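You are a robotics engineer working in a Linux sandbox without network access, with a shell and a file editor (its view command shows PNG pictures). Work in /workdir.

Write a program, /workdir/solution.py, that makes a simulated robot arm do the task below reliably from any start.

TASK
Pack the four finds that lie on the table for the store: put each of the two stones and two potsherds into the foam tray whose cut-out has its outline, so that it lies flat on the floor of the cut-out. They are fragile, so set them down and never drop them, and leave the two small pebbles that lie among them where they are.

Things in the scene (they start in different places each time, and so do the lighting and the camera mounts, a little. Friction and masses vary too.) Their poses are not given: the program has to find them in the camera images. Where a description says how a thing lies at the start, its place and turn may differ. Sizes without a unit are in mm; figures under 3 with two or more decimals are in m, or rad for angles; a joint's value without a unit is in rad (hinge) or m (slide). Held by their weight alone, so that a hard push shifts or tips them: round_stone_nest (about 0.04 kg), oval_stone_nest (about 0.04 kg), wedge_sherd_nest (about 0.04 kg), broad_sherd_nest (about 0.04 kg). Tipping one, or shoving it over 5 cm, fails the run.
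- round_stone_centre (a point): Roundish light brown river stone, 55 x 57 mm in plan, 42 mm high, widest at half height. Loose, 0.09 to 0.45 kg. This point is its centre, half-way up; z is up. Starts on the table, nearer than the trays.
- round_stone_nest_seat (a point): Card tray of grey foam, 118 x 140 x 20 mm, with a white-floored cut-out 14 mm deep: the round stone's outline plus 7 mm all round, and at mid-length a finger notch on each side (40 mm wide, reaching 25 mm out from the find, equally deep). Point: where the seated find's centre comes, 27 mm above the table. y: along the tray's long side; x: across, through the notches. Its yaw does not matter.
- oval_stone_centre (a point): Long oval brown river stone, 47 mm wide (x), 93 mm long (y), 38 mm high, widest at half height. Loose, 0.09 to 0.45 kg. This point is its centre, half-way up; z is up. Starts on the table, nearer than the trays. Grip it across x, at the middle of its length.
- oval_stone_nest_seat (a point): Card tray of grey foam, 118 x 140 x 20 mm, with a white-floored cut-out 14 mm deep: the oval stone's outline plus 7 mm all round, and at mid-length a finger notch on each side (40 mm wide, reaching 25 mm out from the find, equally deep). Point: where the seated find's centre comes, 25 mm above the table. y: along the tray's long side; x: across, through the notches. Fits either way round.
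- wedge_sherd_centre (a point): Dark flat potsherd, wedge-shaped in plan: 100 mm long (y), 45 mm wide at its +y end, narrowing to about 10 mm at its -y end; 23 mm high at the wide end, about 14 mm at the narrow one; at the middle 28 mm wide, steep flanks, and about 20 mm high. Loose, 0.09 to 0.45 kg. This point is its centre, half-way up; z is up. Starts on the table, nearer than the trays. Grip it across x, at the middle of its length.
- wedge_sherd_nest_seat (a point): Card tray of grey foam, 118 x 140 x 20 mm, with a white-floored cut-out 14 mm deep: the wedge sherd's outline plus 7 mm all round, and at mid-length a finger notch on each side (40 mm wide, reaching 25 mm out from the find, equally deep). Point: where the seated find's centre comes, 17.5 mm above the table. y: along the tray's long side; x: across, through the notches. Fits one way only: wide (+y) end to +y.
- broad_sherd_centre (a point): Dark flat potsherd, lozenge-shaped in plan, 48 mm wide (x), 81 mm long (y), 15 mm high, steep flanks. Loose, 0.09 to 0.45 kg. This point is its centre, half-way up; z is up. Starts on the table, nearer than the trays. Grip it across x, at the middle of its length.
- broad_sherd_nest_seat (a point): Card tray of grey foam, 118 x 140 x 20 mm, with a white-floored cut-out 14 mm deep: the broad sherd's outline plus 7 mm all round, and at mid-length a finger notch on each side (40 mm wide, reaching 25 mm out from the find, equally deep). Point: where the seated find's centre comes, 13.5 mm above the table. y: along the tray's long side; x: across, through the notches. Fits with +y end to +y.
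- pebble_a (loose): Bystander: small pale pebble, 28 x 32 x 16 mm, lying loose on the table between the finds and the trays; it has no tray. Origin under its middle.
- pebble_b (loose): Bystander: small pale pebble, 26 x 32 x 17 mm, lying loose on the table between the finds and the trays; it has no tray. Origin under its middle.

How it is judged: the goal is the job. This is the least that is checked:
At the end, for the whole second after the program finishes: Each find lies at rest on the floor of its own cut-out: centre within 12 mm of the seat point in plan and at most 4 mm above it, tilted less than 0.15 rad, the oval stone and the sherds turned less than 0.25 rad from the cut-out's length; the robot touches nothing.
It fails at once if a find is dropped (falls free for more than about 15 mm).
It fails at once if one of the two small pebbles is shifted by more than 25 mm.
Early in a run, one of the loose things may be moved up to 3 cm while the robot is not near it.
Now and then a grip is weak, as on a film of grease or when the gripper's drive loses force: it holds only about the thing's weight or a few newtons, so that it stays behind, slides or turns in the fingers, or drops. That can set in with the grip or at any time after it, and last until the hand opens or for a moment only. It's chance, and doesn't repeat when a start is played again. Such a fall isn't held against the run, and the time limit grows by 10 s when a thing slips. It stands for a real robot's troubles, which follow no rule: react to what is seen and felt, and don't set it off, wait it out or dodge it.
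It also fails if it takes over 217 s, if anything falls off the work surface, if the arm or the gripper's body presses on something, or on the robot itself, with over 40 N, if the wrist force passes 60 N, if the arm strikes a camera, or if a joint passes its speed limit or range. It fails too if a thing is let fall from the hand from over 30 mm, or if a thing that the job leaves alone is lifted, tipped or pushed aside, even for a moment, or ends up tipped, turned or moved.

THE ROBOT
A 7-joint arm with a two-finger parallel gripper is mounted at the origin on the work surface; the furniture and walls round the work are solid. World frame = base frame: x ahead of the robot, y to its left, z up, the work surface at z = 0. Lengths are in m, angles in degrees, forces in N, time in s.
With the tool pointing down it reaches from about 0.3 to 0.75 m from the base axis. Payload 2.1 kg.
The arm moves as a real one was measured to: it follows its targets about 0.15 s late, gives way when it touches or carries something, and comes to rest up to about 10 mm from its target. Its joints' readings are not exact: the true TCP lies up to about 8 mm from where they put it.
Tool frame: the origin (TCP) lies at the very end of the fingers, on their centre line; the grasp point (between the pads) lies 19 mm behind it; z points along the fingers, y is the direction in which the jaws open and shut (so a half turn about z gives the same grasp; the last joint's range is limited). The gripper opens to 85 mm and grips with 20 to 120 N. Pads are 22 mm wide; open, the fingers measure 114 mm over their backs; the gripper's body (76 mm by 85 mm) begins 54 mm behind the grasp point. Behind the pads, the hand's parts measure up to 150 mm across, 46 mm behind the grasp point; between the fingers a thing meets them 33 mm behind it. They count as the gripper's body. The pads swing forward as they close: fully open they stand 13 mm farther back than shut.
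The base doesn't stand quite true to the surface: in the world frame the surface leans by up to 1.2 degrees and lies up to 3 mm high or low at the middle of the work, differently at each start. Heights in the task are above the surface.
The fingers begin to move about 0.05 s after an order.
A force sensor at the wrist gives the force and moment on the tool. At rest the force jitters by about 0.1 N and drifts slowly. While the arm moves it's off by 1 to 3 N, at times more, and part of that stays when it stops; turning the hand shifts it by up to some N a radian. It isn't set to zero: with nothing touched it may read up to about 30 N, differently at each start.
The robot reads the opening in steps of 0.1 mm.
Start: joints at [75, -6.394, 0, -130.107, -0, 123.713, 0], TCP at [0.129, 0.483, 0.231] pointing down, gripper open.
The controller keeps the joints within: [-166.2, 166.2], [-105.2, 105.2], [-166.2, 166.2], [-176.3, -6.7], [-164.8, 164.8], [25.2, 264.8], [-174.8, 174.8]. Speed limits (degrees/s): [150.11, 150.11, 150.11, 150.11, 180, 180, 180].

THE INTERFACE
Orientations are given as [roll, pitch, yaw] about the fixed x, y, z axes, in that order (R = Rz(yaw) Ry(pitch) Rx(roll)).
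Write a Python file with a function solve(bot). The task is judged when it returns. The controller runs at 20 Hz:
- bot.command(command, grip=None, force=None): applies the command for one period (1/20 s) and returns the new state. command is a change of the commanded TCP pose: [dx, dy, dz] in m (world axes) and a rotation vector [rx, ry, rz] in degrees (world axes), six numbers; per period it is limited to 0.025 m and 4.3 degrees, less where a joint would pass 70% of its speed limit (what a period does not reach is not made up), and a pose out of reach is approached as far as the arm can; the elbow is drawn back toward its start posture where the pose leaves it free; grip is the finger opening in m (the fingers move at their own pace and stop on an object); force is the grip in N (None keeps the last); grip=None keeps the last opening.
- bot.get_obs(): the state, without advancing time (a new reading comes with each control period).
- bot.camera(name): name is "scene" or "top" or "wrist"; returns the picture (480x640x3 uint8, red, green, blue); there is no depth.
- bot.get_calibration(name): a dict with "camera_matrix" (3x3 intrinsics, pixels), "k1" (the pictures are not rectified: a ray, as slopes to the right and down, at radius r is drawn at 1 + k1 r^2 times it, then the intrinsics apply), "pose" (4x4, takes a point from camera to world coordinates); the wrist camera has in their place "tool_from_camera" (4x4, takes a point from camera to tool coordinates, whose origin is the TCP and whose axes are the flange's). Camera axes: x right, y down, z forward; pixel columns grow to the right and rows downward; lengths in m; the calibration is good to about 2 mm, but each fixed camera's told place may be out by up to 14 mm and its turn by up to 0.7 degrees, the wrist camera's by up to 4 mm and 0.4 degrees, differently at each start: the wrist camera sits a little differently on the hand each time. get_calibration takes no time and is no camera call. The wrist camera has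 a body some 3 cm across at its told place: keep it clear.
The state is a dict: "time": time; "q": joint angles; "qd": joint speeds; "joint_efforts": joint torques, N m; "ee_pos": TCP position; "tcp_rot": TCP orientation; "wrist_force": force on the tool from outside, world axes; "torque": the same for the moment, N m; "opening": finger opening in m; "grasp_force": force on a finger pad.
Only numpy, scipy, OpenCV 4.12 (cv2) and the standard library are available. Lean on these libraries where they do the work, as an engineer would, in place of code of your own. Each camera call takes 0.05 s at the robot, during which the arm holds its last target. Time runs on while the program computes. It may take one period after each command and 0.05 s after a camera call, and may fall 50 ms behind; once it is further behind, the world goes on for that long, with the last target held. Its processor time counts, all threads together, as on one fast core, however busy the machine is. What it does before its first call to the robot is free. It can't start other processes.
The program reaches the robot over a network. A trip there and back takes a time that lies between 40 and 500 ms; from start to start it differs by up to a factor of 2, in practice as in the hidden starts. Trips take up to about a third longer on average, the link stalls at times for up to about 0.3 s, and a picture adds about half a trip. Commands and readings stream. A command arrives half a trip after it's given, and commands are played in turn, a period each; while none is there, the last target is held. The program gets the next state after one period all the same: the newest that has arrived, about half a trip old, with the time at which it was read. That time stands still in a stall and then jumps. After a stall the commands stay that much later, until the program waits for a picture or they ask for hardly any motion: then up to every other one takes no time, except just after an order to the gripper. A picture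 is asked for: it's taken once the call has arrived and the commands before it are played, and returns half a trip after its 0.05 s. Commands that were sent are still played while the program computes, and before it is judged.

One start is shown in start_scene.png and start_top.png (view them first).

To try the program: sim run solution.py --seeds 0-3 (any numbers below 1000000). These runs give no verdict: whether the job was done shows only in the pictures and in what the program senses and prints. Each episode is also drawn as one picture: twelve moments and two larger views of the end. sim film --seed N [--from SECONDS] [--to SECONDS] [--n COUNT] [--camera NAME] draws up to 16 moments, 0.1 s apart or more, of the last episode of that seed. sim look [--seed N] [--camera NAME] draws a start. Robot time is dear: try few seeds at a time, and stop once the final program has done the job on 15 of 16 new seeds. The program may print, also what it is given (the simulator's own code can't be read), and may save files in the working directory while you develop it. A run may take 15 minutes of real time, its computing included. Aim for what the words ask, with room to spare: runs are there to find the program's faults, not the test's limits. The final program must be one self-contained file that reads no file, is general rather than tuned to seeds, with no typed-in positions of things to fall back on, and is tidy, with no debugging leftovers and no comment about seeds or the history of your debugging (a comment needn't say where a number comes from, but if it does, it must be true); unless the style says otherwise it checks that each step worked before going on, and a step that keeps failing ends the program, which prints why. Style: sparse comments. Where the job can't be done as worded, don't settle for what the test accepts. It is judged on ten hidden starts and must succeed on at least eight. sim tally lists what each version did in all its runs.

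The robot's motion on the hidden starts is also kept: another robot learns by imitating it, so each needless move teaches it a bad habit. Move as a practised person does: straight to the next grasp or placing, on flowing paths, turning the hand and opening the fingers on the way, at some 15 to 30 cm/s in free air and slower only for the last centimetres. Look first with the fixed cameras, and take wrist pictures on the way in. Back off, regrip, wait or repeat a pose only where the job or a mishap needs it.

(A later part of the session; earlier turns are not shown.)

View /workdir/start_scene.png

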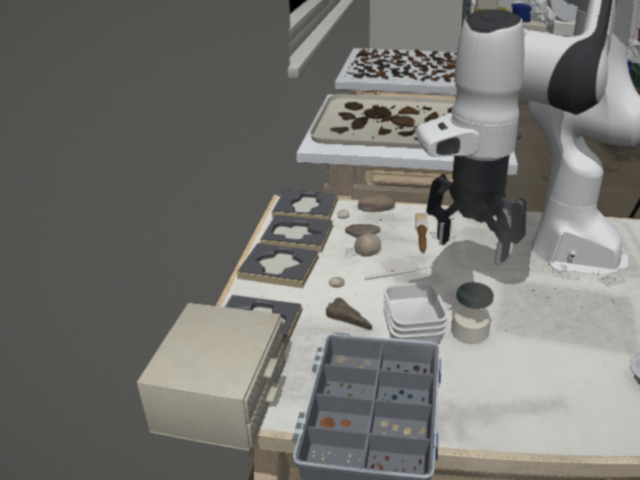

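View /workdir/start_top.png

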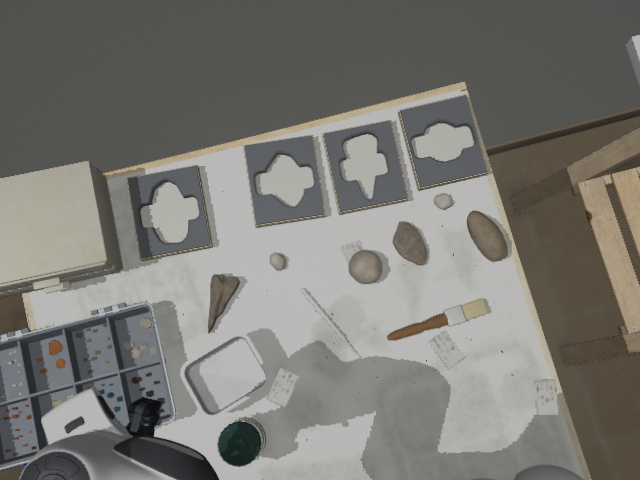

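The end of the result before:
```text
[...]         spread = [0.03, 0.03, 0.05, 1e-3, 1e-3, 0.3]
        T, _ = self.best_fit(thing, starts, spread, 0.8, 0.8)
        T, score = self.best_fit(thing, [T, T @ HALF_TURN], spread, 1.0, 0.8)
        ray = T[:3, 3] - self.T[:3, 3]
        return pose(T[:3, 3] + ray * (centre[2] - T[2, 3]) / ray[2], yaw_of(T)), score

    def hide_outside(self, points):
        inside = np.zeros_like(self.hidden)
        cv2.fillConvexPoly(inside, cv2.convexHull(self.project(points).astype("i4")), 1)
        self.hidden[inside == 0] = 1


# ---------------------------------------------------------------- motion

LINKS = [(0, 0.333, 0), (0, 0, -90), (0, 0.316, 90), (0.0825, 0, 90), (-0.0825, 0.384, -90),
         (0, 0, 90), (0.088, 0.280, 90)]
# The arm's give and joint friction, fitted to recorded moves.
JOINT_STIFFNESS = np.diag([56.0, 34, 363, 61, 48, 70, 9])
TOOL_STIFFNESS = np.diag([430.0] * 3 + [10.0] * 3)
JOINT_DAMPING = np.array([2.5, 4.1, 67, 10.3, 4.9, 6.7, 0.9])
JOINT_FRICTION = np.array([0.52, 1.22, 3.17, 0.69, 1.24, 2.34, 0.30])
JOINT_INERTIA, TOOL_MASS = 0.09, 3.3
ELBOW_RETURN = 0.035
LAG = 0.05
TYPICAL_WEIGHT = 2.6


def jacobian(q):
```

```bash
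cd /workdir && cat -n solution.py | sed -n 1,430p
```

```bash
cd /workdir && cat -n solution.py | sed -n 430,760p
```

```bash
cd /workdir && cat -n solution.py | sed -n 760,1100p; cat hook.txt; cat inj.txt; cat ed.py
```

```text
     1	"""Pack two stones and two potsherds into their foam trays.
     2	
     3	The top camera says roughly where everything lies. One wrist picture above each find and one
     4	above its tray give the exact poses, by fitting known outlines to edges in the picture.
     5	Every thing's frame has its origin under its middle, x along its length and z up.
     6	"""
     7	import copy
     8	import itertools
     9	
    10	import cv2
    11	import numpy as np
    12	from scipy.spatial.transform import Rotation as Rot
    13	
    14	cv2.setNumThreads(1)
    15	
    16	# Plan outlines in mm, measured from wrist pictures.
    17	FIND_OUTLINES = {
    18	    "oval stone": """
    19	        -46.8,-10.1 -37.1,-17.1 -26.0,-20.7 -14.6,-22.7 -3.0,-23.9 8.5,-23.1 19.6,-20.1
    20	        30.3,-15.6 40.2,-9.6 46.4,-0.6 43.7,9.0 34.4,15.2 12.1,21.5 0.6,23.0 -11.0,23.1
    21	        -22.5,22.0 -33.7,19.1 -43.5,13.3 -46.6,1.9""",
    22	    "wedge sherd": """
    23	        -48.0,4.4 -39.2,0.7 -24.9,-1.4 -18.2,-4.0 -12.1,-8.2 15.8,-14.5 36.5,-21.0
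    24	        44.7,-20.6 48.6,-12.7 47.0,-4.9 46.4,2.7 47.7,9.2 43.8,20.5 38.0,22.0 31.1,21.5
    25	        -3.6,13.4 -31.9,9.1 -39.0,7.6""",
    26	    "broad sherd": """
    27	        -39.1,-9.8 -35.6,-14.8 -30.7,-18.5 -25.3,-21.3 -19.3,-22.8 -13.2,-23.3 5.5,-23.3
    28	        17.7,-21.5 28.5,-15.5 33.7,-12.0 37.6,-7.2 39.8,-1.5 38.2,3.8 28.8,11.9 19.7,20.5
    29	        14.2,24.0 7.8,24.1 1.5,23.5 -4.6,22.2 -10.4,20.2 -15.9,17.3 -20.9,13.8 -29.8,5.1
    30	        -34.9,1.4 -38.3,-3.8""",
    31	}
    32	CUT_OUTS = {
    33	    "round stone": """
    34	        -11.1,-52.3 -16.0,-50.8 -19.0,-47.9 -20.4,-42.8 -20.4,-32.0 -23.0,-28.0 -27.5,-24.9
    35	        -30.8,-20.7 -33.0,-15.6 -34.4,-10.5 -34.9,5.6 -31.3,15.2 -28.6,19.5 -21.2,27.2
    36	        -20.1,43.2 -15.9,51.3 -10.7,53.3 11.1,53.1 16.4,51.7 19.6,48.1 20.5,42.8 20.7,32.1
    37	        22.2,27.5 30.5,20.5 32.7,15.5 35.8,-0.2 31.3,-15.2 21.3,-27.2 20.3,-37.7 18.3,-47.9
    38	        15.6,-50.5 10.7,-51.9 5.3,-52.5""",
    39	    "oval stone": """
    40	        -54.3,-9.3 -51.9,-14.7 -47.8,-19.5 -42.7,-22.8 -21.3,-29.4 -19.9,-41.5 -15.5,-46.2
    41	        -9.2,-48.0 8.1,-47.8 14.5,-46.5 18.8,-42.2 20.6,-36.0 20.1,-30.2 22.0,-26.1
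    42	        41.9,-18.2 46.9,-14.0 50.5,-9.0 53.1,-3.3 52.7,3.1 47.3,13.7 43.8,18.4 38.6,21.3
    43	        22.9,27.3 20.3,31.4 19.3,42.6 15.0,47.1 8.7,48.8 -10.2,48.7 -16.4,46.5 -20.2,40.7
    44	        -20.7,34.6 -22.1,29.6 -26.0,28.9 -42.0,23.1 -47.0,19.2 -51.0,14.0 -54.0,-3.5""",
    45	    "wedge sherd": """
    46	        -56.7,2.4 -52.1,-2.4 -24.9,-12.0 -20.8,-15.1 -20.7,-25.8 -19.2,-32.2 -14.1,-35.9
    47	        -8.1,-37.2 10.5,-37.3 16.3,-34.6 19.7,-29.7 21.4,-25.6 37.7,-30.0 44.2,-30.0
    48	        53.4,-22.6 57.1,-11.7 54.9,11.2 52.0,22.7 48.1,27.0 42.0,29.9 35.5,30.0 25.7,29.0
    49	        20.8,29.4 19.6,35.3 15.8,39.6 9.6,41.6 -9.1,41.6 -15.8,39.8 -19.9,33.6 -20.7,21.4
    50	        -22.5,18.8 -49.3,12.5 -55.3,9.4""",
    51	    "broad sherd": """
    52	        -47.6,-10.4 -44.7,-15.5 -41.1,-19.8 -27.8,-29.2 -23.0,-30.5 -20.6,-33.7 -20.5,-38.7
    53	        -18.9,-44.2 -14.0,-48.4 -2.5,-49.3 13.5,-48.4 18.5,-44.5 20.1,-39.0 21.2,-28.5
    54	        38.3,-18.0 42.2,-13.8 46.9,-4.1 48.2,1.0 46.9,6.0 30.7,21.3 22.1,27.9 20.5,32.7
    55	        20.4,38.2 19.2,43.2 15.7,47.1 10.3,48.7 -12.8,48.1 -18.1,44.7 -20.2,38.9 -20.5,27.5
    56	        -21.8,23.3 -41.5,5.3 -47.4,-4.3""",
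    57	}
    58	DT = 0.05
    59	TRAY_TOP, TRAY_FLOOR = 0.020, 0.006
    60	GRIP_FORCE = 40
    61	TIME_LIMIT = 200
    62	MAX_TRIES = 5
    63	HALF_TURN = np.diag([-1.0, -1.0, 1.0, 1.0])
    64	TOOL_IN_HAND = np.diag([1.0, -1.0, -1.0, 1.0])  # the hand frame is the tool frame with z up
    65	
    66	
    67	class Failure(Exception):
    68	    """A step kept failing."""
    69	
    70	
    71	class Mishap(Exception):
    72	    """One try at a find went wrong."""
    73	
    74	
    75	# ---------------------------------------------------------------- geometry
    76	
    77	def rotation(vector):
    78	    return cv2.Rodrigues(np.array(vector, float))[0]
    79	
    80	
    81	def pose(position, yaw=0.0):
    82	    T = np.eye(4)
    83	    T[:3, :3], T[:3, 3] = rotation([0, 0, yaw]), position
    84	    return T
    85	
    86	
    87	def nudged(T, d):
    88	    """T shifted by d[:3] and turned about its own origin by d[3:], in world axes."""
    89	    out = T.copy()
    90	    out[:3, :3] = rotation(d[3:]) @ T[:3, :3]
    91	    out[:3, 3] += d[:3]
    92	    return out
    93	
    94	
    95	def apply(T, points):
    96	    return points @ T[:3, :3].T + T[:3, 3]
    97	
    98	
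    99	def relative(A, B):
   100	    return np.linalg.inv(A) @ B
   101	
   102	
   103	def difference(A, B):
   104	    """The nudge that takes B to A."""
   105	    return np.r_[A[:3, 3] - B[:3, 3], Rot.from_matrix(A[:3, :3] @ B[:3, :3].T).as_rotvec()]
   106	
   107	
   108	def distance(A, B):
   109	    return np.linalg.norm(A[:2, 3] - B[:2, 3])
   110	
   111	
   112	def yaw_of(T):
   113	    return np.arctan2(T[1, 0] - T[0, 1], T[0, 0] + T[1, 1])
   114	
   115	
   116	def tilt_of(T):
   117	    """The turn about a level axis that takes the vertical to T's z axis."""
   118	    axis = np.cross([0, 0, 1], T[:3, 2])
   119	    size = np.linalg.norm(axis)
   120	    return axis * np.arctan2(size, T[2, 2]) / (size + 1e-12)
   121	
   122	
   123	def wrap(angle, period=2 * np.pi):
   124	    return (angle + period / 2) % period - period / 2
   125	
   126	
   127	def limited(vector, size):
   128	    return vector * min(1.0, size / (np.linalg.norm(vector) + 1e-12))
   129	
   130	
   131	def normals(polygon):
   132	    along = np.roll(polygon, -1, 0) - np.roll(polygon, 1, 0)
   133	    out = along[:, ::-1] * [1, -1] * np.sign(cv2.contourArea(polygon.astype("f4"), True))
   134	    return out / (np.linalg.norm(out, axis=1, keepdims=True) + 1e-12)
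   135	
   136	
   137	def resampled(polygon, spacing):
   138	    loop = np.r_[polygon, polygon[:1]]
   139	    s = np.r_[0, np.cumsum(np.linalg.norm(np.diff(loop, axis=0), axis=1))]
   140	    t = np.arange(spacing / 2, s[-1], spacing)
   141	    return np.c_[np.interp(t, s, loop[:, 0]), np.interp(t, s, loop[:, 1])]
   142	
   143	
   144	def rectangle(x, y):
   145	    return np.array([[x, y], [-x, y], [-x, -y], [x, -y]])
   146	
   147	
   148	def ellipse(x, y):
   149	    a = np.linspace(0, 2 * np.pi, 48, endpoint=False)
   150	    return np.c_[x * np.cos(a), y * np.sin(a)]
   151	
   152	
   153	def parsed(text):
   154	    return np.array([pair.split(",") for pair in text.split()], float) / 1000
   155	
   156	
   157	def at_height(plan, z):
   158	    return np.c_[plan, np.zeros(len(plan)) + z]
   159	
   160	
   161	def tip_setback(opening):
   162	    """How far the fingertips stand behind the TCP."""
   163	    return 0.0567 - np.sqrt(0.057 ** 2 - (opening / 2 - 0.0055) ** 2)
   164	
   165	
   166	# ---------------------------------------------------------------- shapes
   167	
   168	class Contour:
   169	    """Stacked rings whose outermost (for a hole: innermost) image is an edge in the picture.
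   170	
   171	    Going outward, the picture's `feature` falls by about `contrast` or more (rises if negative).
   172	    """
   173	
   174	    def __init__(self, rings, feature, contrast, hole=False, used=True):
   175	        self.rings, self.feature, self.contrast = np.array(rings), feature, contrast
   176	        self.side = -1 if hole else 1
   177	        self.used = np.ones(self.rings.shape[1], bool) & used
   178	
   179	
   180	class Thing:
   181	    """A shape and its pose as last seen. A round one's turn and tilt are not measured."""
   182	
   183	    def __init__(self, name, plan, height, contours, is_round=False):
   184	        self.name, self.plan, self.height = name, plan, height
   185	        self.contours, self.is_round = contours, is_round
   186	        self.T = None
   187	        self.seen_close = False
   188	
   189	    def yaws(self, turn=np.pi, step=0.125):
   190	        about = 0.0 if self.T is None else yaw_of(self.T)
   191	        return about + (np.zeros(1) if self.is_round else np.arange(-turn, turn + 0.001, step))
   192	
   193	    def surface(self, T):
   194	        return apply(T, self.contours[0].rings.reshape(-1, 3))
   195	
   196	    def mirrored(self):
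   197	        contours = [Contour(c.rings * [1, -1, 1], c.feature, c.contrast) for c in self.contours]
   198	        other = Thing(self.name, self.plan * [1, -1], self.height, contours)
   199	        other.T = self.T
   200	        return other
   201	
   202	    def block(self):
   203	        return apply(self.T, np.r_[at_height(self.plan, 0), at_height(self.plan, self.height)])
   204	
   205	
   206	def stone(name, plan, height, waist, contrast, is_round=False):
   207	    plan = resampled(plan, 0.003)
   208	    rings = [at_height(plan * np.cos(a), waist + height / 2 * np.sin(a))
   209	             for a in np.radians(np.arange(-60, 61, 12))]
   210	    return Thing(name, plan, height, [Contour(rings, "red", contrast)], is_round)
   211	
   212	
   213	def sherd(name, height, top, slope):
   214	    plan = resampled(parsed(FIND_OUTLINES[name]), 0.003)
   215	    rings = [at_height(plan, 0.0045), at_height(plan, top + slope * plan[:, 0])]
   216	    return Thing(name, plan, height, [Contour(rings, "red", 0.05)])
   217	
   218	
   219	def tray(name):
   220	    hole = resampled(parsed(CUT_OUTS[name]), 0.004)
   221	    foam = resampled(rectangle(0.0683, 0.0572), 0.008)
   222	    return Thing(name + " tray", rectangle(0.070, 0.059), TRAY_TOP, [
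   223	        Contour([at_height(hole, TRAY_FLOOR), at_height(hole, TRAY_TOP)], "light", 0.25, True),
   224	        Contour([at_height(foam, TRAY_TOP)], "tan", -0.10)])
   225	
   226	
   227	def fingertips(opening):
   228	    """The tips' edges that stand out against the background, in the hand frame."""
   229	    contours = []
   230	    for side in (1, -1):
   231	        tip = resampled(rectangle(0.008, 0.0034), 0.001)
   232	        used = ((tip[:, 0] < -0.0079) & (abs(tip[:, 1]) < 0.0026)
   233	                | (tip[:, 1] * side < -0.0033) & (abs(tip[:, 0]) < 0.006))
   234	        ring = at_height(tip + [0, side * (opening / 2 + 0.0034)], tip_setback(opening))
   235	        contours.append(Contour([ring], "light", -0.5, used=used))
   236	    return Thing("fingertips", None, 0.0, contours)
   237	
   238	
   239	def hand_blocks(opening):
   240	    """Convex blocks that cover the gripper as the wrist camera sees it, in the hand frame."""
   241	    y, z = opening / 2, tip_setback(opening)
   242	    sections = [[(0.009, y - 0.001, y + 0.008, z), (0.012, y - 0.001, y + 0.009, z + 0.012),
   243	                 (0.012, y - 0.001, y + 0.016, z + 0.040)],
   244	                [(0.013, y, y + 0.020, z + 0.040), (0.017, 0.018, 0.065, 0.085)],
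   245	                [(0.008, y, y + 0.040, z + 0.048), (0.008, 0.04, 0.085, 0.095)],
   246	                [(0.010, 0.0, 0.03, 0.076), (0.038, 0.0, 0.045, 0.109)]]
   247	    return [np.array([[x, side * v, h] for w, y0, y1, h in block
   248	                      for x in (-w, w) for v in (y0, y1)])
   249	            for block in sections for side in (1, -1)]
   250	
   251	
   252	# ---------------------------------------------------------------- vision
   253	
   254	def sample(image, uv):
   255	    return cv2.remap(image, uv.astype("f4"), None, cv2.INTER_LINEAR,
   256	                     borderMode=cv2.BORDER_REPLICATE)
   257	
   258	
   259	class View:
   260	    """One picture and the camera's pose. Colour ratios hardly change in shadow."""
   261	
   262	    def __init__(self, image, calibration, T):
   263	        self.K, self.k1, self.T = calibration["camera_matrix"], calibration["k1"], T
   264	        self.rgb = cv2.GaussianBlur(image.astype("f4"), (0, 0), 0.9) + 4
   265	        r, g, b = cv2.split(cv2.log(self.rgb))
   266	        self.features = {"light": g, "red": r - g, "tan": r - b}
   267	        self.hidden = np.ones(g.shape, "u1")
   268	        self.hidden[4:-4, 4:-4] = 0
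   269	
   270	    def project(self, points):
   271	        p = (points - self.T[:3, 3]) @ self.T[:3, :3]
   272	        s = np.clip(p[..., :2] / np.maximum(p[..., 2:], 0.01), -1.8, 1.8)
   273	        return s * (1 + self.k1 * (s * s).sum(-1, keepdims=True)) * self.K[0, 0] + self.K[:2, 2]
   274	
   275	    def resolution(self, point):
   276	        return self.K[0, 0] / np.linalg.norm(point - self.T[:3, 3]) / 1000
   277	
   278	    def resolved(self, thing, point):
   279	        """From afar only a thing's main contour is clear."""
   280	        return thing.contours if self.resolution(point) > 0.72 else thing.contours[:1]
   281	
   282	    def in_frame(self, T):
   283	        view = copy.copy(self)
   284	        view.T = relative(T, self.T)
   285	        return view
   286	
   287	    def without(self, points):
   288	        view = copy.copy(self)
   289	        view.hidden = self.hidden.copy()
   290	        view.hide(points)
   291	        return view
   292	
   293	    def hide(self, points):
   294	        hull = cv2.convexHull(self.project(points).round().astype("i4"))
   295	        cv2.fillConvexPoly(self.hidden, hull, 1)
   296	        cv2.polylines(self.hidden, [hull], True, 1, 7)
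   297	
   298	    def silhouette(self, contour, T):
   299	        rings = apply(T, contour.rings)
   300	        uv = self.project(rings)
   301	        level = np.argmax(contour.side * (uv * normals(uv.mean(0))).sum(-1), 0)
   302	        pick = level, np.arange(len(level))
   303	        return rings[pick], uv[pick], normals(uv[pick])
   304	
   305	    def edges(self, contour, uv, out, reach):
   306	        """Offset in pixels along `out` to the best edge near each point, and its strength."""
   307	        t = np.arange(-reach - 2, reach + 2.1, 0.5)
   308	        lines = [uv[:, None] + t[:, None] * out[:, None] + k * out[:, None, ::-1] * [1, -1]
   309	                 for k in (-1.5, 0, 1.5)]
   310	        level = sum(sample(self.features[contour.feature], line) for line in lines) / 3
   311	        step = (level[:, 1:-7] - level[:, 7:-1]) / contour.contrast
   312	        if contour.feature == "tan":
   313	            slope = np.maximum(step, 0)
   314	        else:
   315	            colour = sum(sample(self.rgb, line) for line in lines)
   316	            slope = np.linalg.norm(colour[:, 3:-5] - colour[:, 5:-3], axis=2)
   317	        t = t[4:-4]
   318	        best = np.argmax(step * (1 - 0.3 * abs(t) / reach), 1)
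   319	        gap = t - t[best][:, None]
   320	        weight = slope ** 4 * np.exp(-(gap / 2) ** 2) * (abs(gap) <= 3) + 1e-12
   321	        return (weight * t).sum(1) / weight.sum(1), np.clip(step.max(1), 0, 1)
   322	
   323	    def fit(self, thing, start, spread, must_show=0.4):
   324	        """Robustly fit the pose, given its spread about `start`; returns pose and score 0..1."""
   325	        T, spread = start, np.array(spread, float)
   326	        if thing.is_round:
   327	            spread[3:] = 1e-4
   328	        px_per_mm, contours = self.resolution(start[:3, 3]), self.resolved(thing, start[:3, 3])
   329	        for reach in np.maximum(2, np.round(np.array([7, 5, 3, 2, 2]) * px_per_mm)):
   330	            rows = []
   331	            for contour in contours:
   332	                points, uv, out = self.silhouette(contour, T)
   333	                shown = contour.used & (sample(self.hidden, uv[None])[0] == 0)
   334	                moves = [np.eye(3)[k] + 0 * points for k in range(3)]
   335	                moves += [np.cross(axis, points - T[:3, 3]) for axis in np.eye(3)]
   336	                J = ((self.project(points + 1e-4 * np.array(moves)) - uv) * out).sum(-1).T / 1e-4
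   337	                offset, strength = self.edges(contour, uv, out, reach)
   338	                rows.append((J[shown], offset[shown], strength[shown]))
   339	            J, offset, strength = map(np.concatenate, zip(*rows))
   340	            d, prior = np.zeros(6), difference(start, T)
   341	            for scale in (reach, reach / 2, reach / 4, reach / 4):
   342	                w = 0.4 * strength ** 2 / (1 + ((offset - J @ d) / scale) ** 2) ** 2
   343	                d = np.linalg.solve(J.T * w @ J + np.diag(spread ** -2),
   344	                                    J.T * w @ offset + prior / spread ** 2)
   345	            T = nudged(T, d)
   346	        tolerance = max(1.0, 1.4 * px_per_mm) * (1.5 if thing.is_round else 1.0)
   347	        agreement = strength * np.exp(-((offset - J @ d) / tolerance) ** 2)
   348	        total = sum(c.used.sum() for c in contours)
   349	        return T, agreement.sum() / max(len(agreement), must_show * total)
   350	
   351	    def search(self, thing, centre, radius, yaws, cell, count):
   352	        """The best few flat poses near `centre`, by matching outlines to a plan view."""
   353	        half = int(np.abs(thing.plan).max() * 1.35 / cell) + 4
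   354	        steps = int(radius / cell)
   355	        axis = np.arange(-steps - half, steps + half + 1) * cell
   356	        x, y = np.meshgrid(centre[0] + axis, centre[1] + axis)
   357	        size, eye = 2 * steps + 1, self.T[:3, 3]
   358	        scores = np.zeros((len(yaws), size, size), "i2")
   359	        for contour in self.resolved(thing, centre):
   360	            z = centre[2] + contour.rings[..., 2].mean()
   361	            uv = self.project(np.dstack([x, y, np.full_like(x, z)]))
   362	            plan = cv2.GaussianBlur(sample(self.features[contour.feature], uv), (0, 0), 0.9)
   363	            fy, fx = np.gradient(-plan / np.float32(contour.contrast))
   364	            gain = 100 * (sample(self.hidden, uv) == 0) / (np.hypot(fx, fy) + 0.25)
   365	            fall = [np.maximum(gain * (fx * np.cos(a) + fy * np.sin(a)), 0).astype("i2")
   366	                    for a in np.arange(16, dtype="f4") * np.pi / 8]
   367	            for score, yaw in zip(scores, yaws):
   368	                rays = self.silhouette(contour, pose(centre, yaw))[0] - eye
   369	                outline = (eye + rays * (z - eye[2]) / rays[:, 2:] - centre)[:, :2]
   370	                facing = np.round(np.arctan2(*normals(outline).T[::-1]) * 8 / np.pi)
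   371	                cells = np.c_[np.round(outline / cell) + half, facing % 16].astype(int)
   372	                for u, v, k in cells.clip(0, [2 * half, 2 * half, 15]):
   373	                    score += fall[k][v:v + size, u:u + size]
   374	        near = int(0.012 / cell)
   375	        for _ in range(count):
   376	            k, v, u = np.unravel_index(scores.argmax(), scores.shape)
   377	            yield pose(centre + cell * np.array([u - steps, v - steps, 0]), yaws[k])
   378	            scores[abs(wrap(yaws - yaws[k])) < 0.6,
   379	                   max(v - near, 0):v + near + 1, max(u - near, 0):u + near + 1] = -30000
   380	
   381	    def best_fit(self, thing, starts, spread, enough=0.9, must_show=0.4):
   382	        best = None, -1.0
   383	        for start in starts:
   384	            best = max(best, self.fit(thing, start, spread, must_show), key=lambda f: f[1])
   385	            if best[1] > enough:
   386	                break
   387	        return best
   388	
   389	    def spot(self, thing, centre, radius):
   390	        """Find a thing in a distant view, where its apparent size says little about height."""
   391	        yaws = thing.yaws(step=np.pi / 12)
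   392	        starts = self.search(thing, centre, radius, yaws, 0.003 if radius < 0.35 else 0.004, 12)
   393	        spread = [0.03, 0.03, 0.05, 1e-3, 1e-3, 0.3]
   394	        T, _ = self.best_fit(thing, starts, spread, 0.8, 0.8)
   395	        T, score = self.best_fit(thing, [T, T @ HALF_TURN], spread, 1.0, 0.8)
   396	        ray = T[:3, 3] - self.T[:3, 3]
   397	        return pose(T[:3, 3] + ray * (centre[2] - T[2, 3]) / ray[2], yaw_of(T)), score
   398	
   399	    def hide_outside(self, points):
   400	        inside = np.zeros_like(self.hidden)
   401	        cv2.fillConvexPoly(inside, cv2.convexHull(self.project(points).astype("i4")), 1)
   402	        self.hidden[inside == 0] = 1
   403	
   404	
   405	# ---------------------------------------------------------------- motion
   406	
   407	LINKS = [(0, 0.333, 0), (0, 0, -90), (0, 0.316, 90), (0.0825, 0, 90), (-0.0825, 0.384, -90),
   408	         (0, 0, 90), (0.088, 0.280, 90)]
   409	# The arm's give and joint friction, fitted to recorded moves.
   410	JOINT_STIFFNESS = np.diag([56.0, 34, 363, 61, 48, 70, 9])
   411	TOOL_STIFFNESS = np.diag([430.0] * 3 + [10.0] * 3)
   412	JOINT_DAMPING = np.array([2.5, 4.1, 67, 10.3, 4.9, 6.7, 0.9])
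   413	JOINT_FRICTION = np.array([0.52, 1.22, 3.17, 0.69, 1.24, 2.34, 0.30])
   414	JOINT_INERTIA, TOOL_MASS = 0.09, 3.3
   415	ELBOW_RETURN = 0.035
   416	LAG = 0.05
   417	TYPICAL_WEIGHT = 2.6
   418	
   419	
   420	def jacobian(q):
   421	    T, frames = np.eye(4), []
   422	    for (a, d, twist), angle in zip(LINKS, q):
   423	        T = T @ nudged(np.eye(4), [a, 0, 0, np.radians(twist), 0, 0]) @ pose([0, 0, d], angle)
   424	        frames.append(T)
   425	    axes, origins = np.array(frames)[:, :3, 2], np.array(frames)[:, :3, 3]
   426	    return np.c_[np.cross(axes, T[:3, 3] - origins), axes].T
   427	
   428	
   429	def ease(s):
   430	    s = np.clip(s, 0, 1)
```

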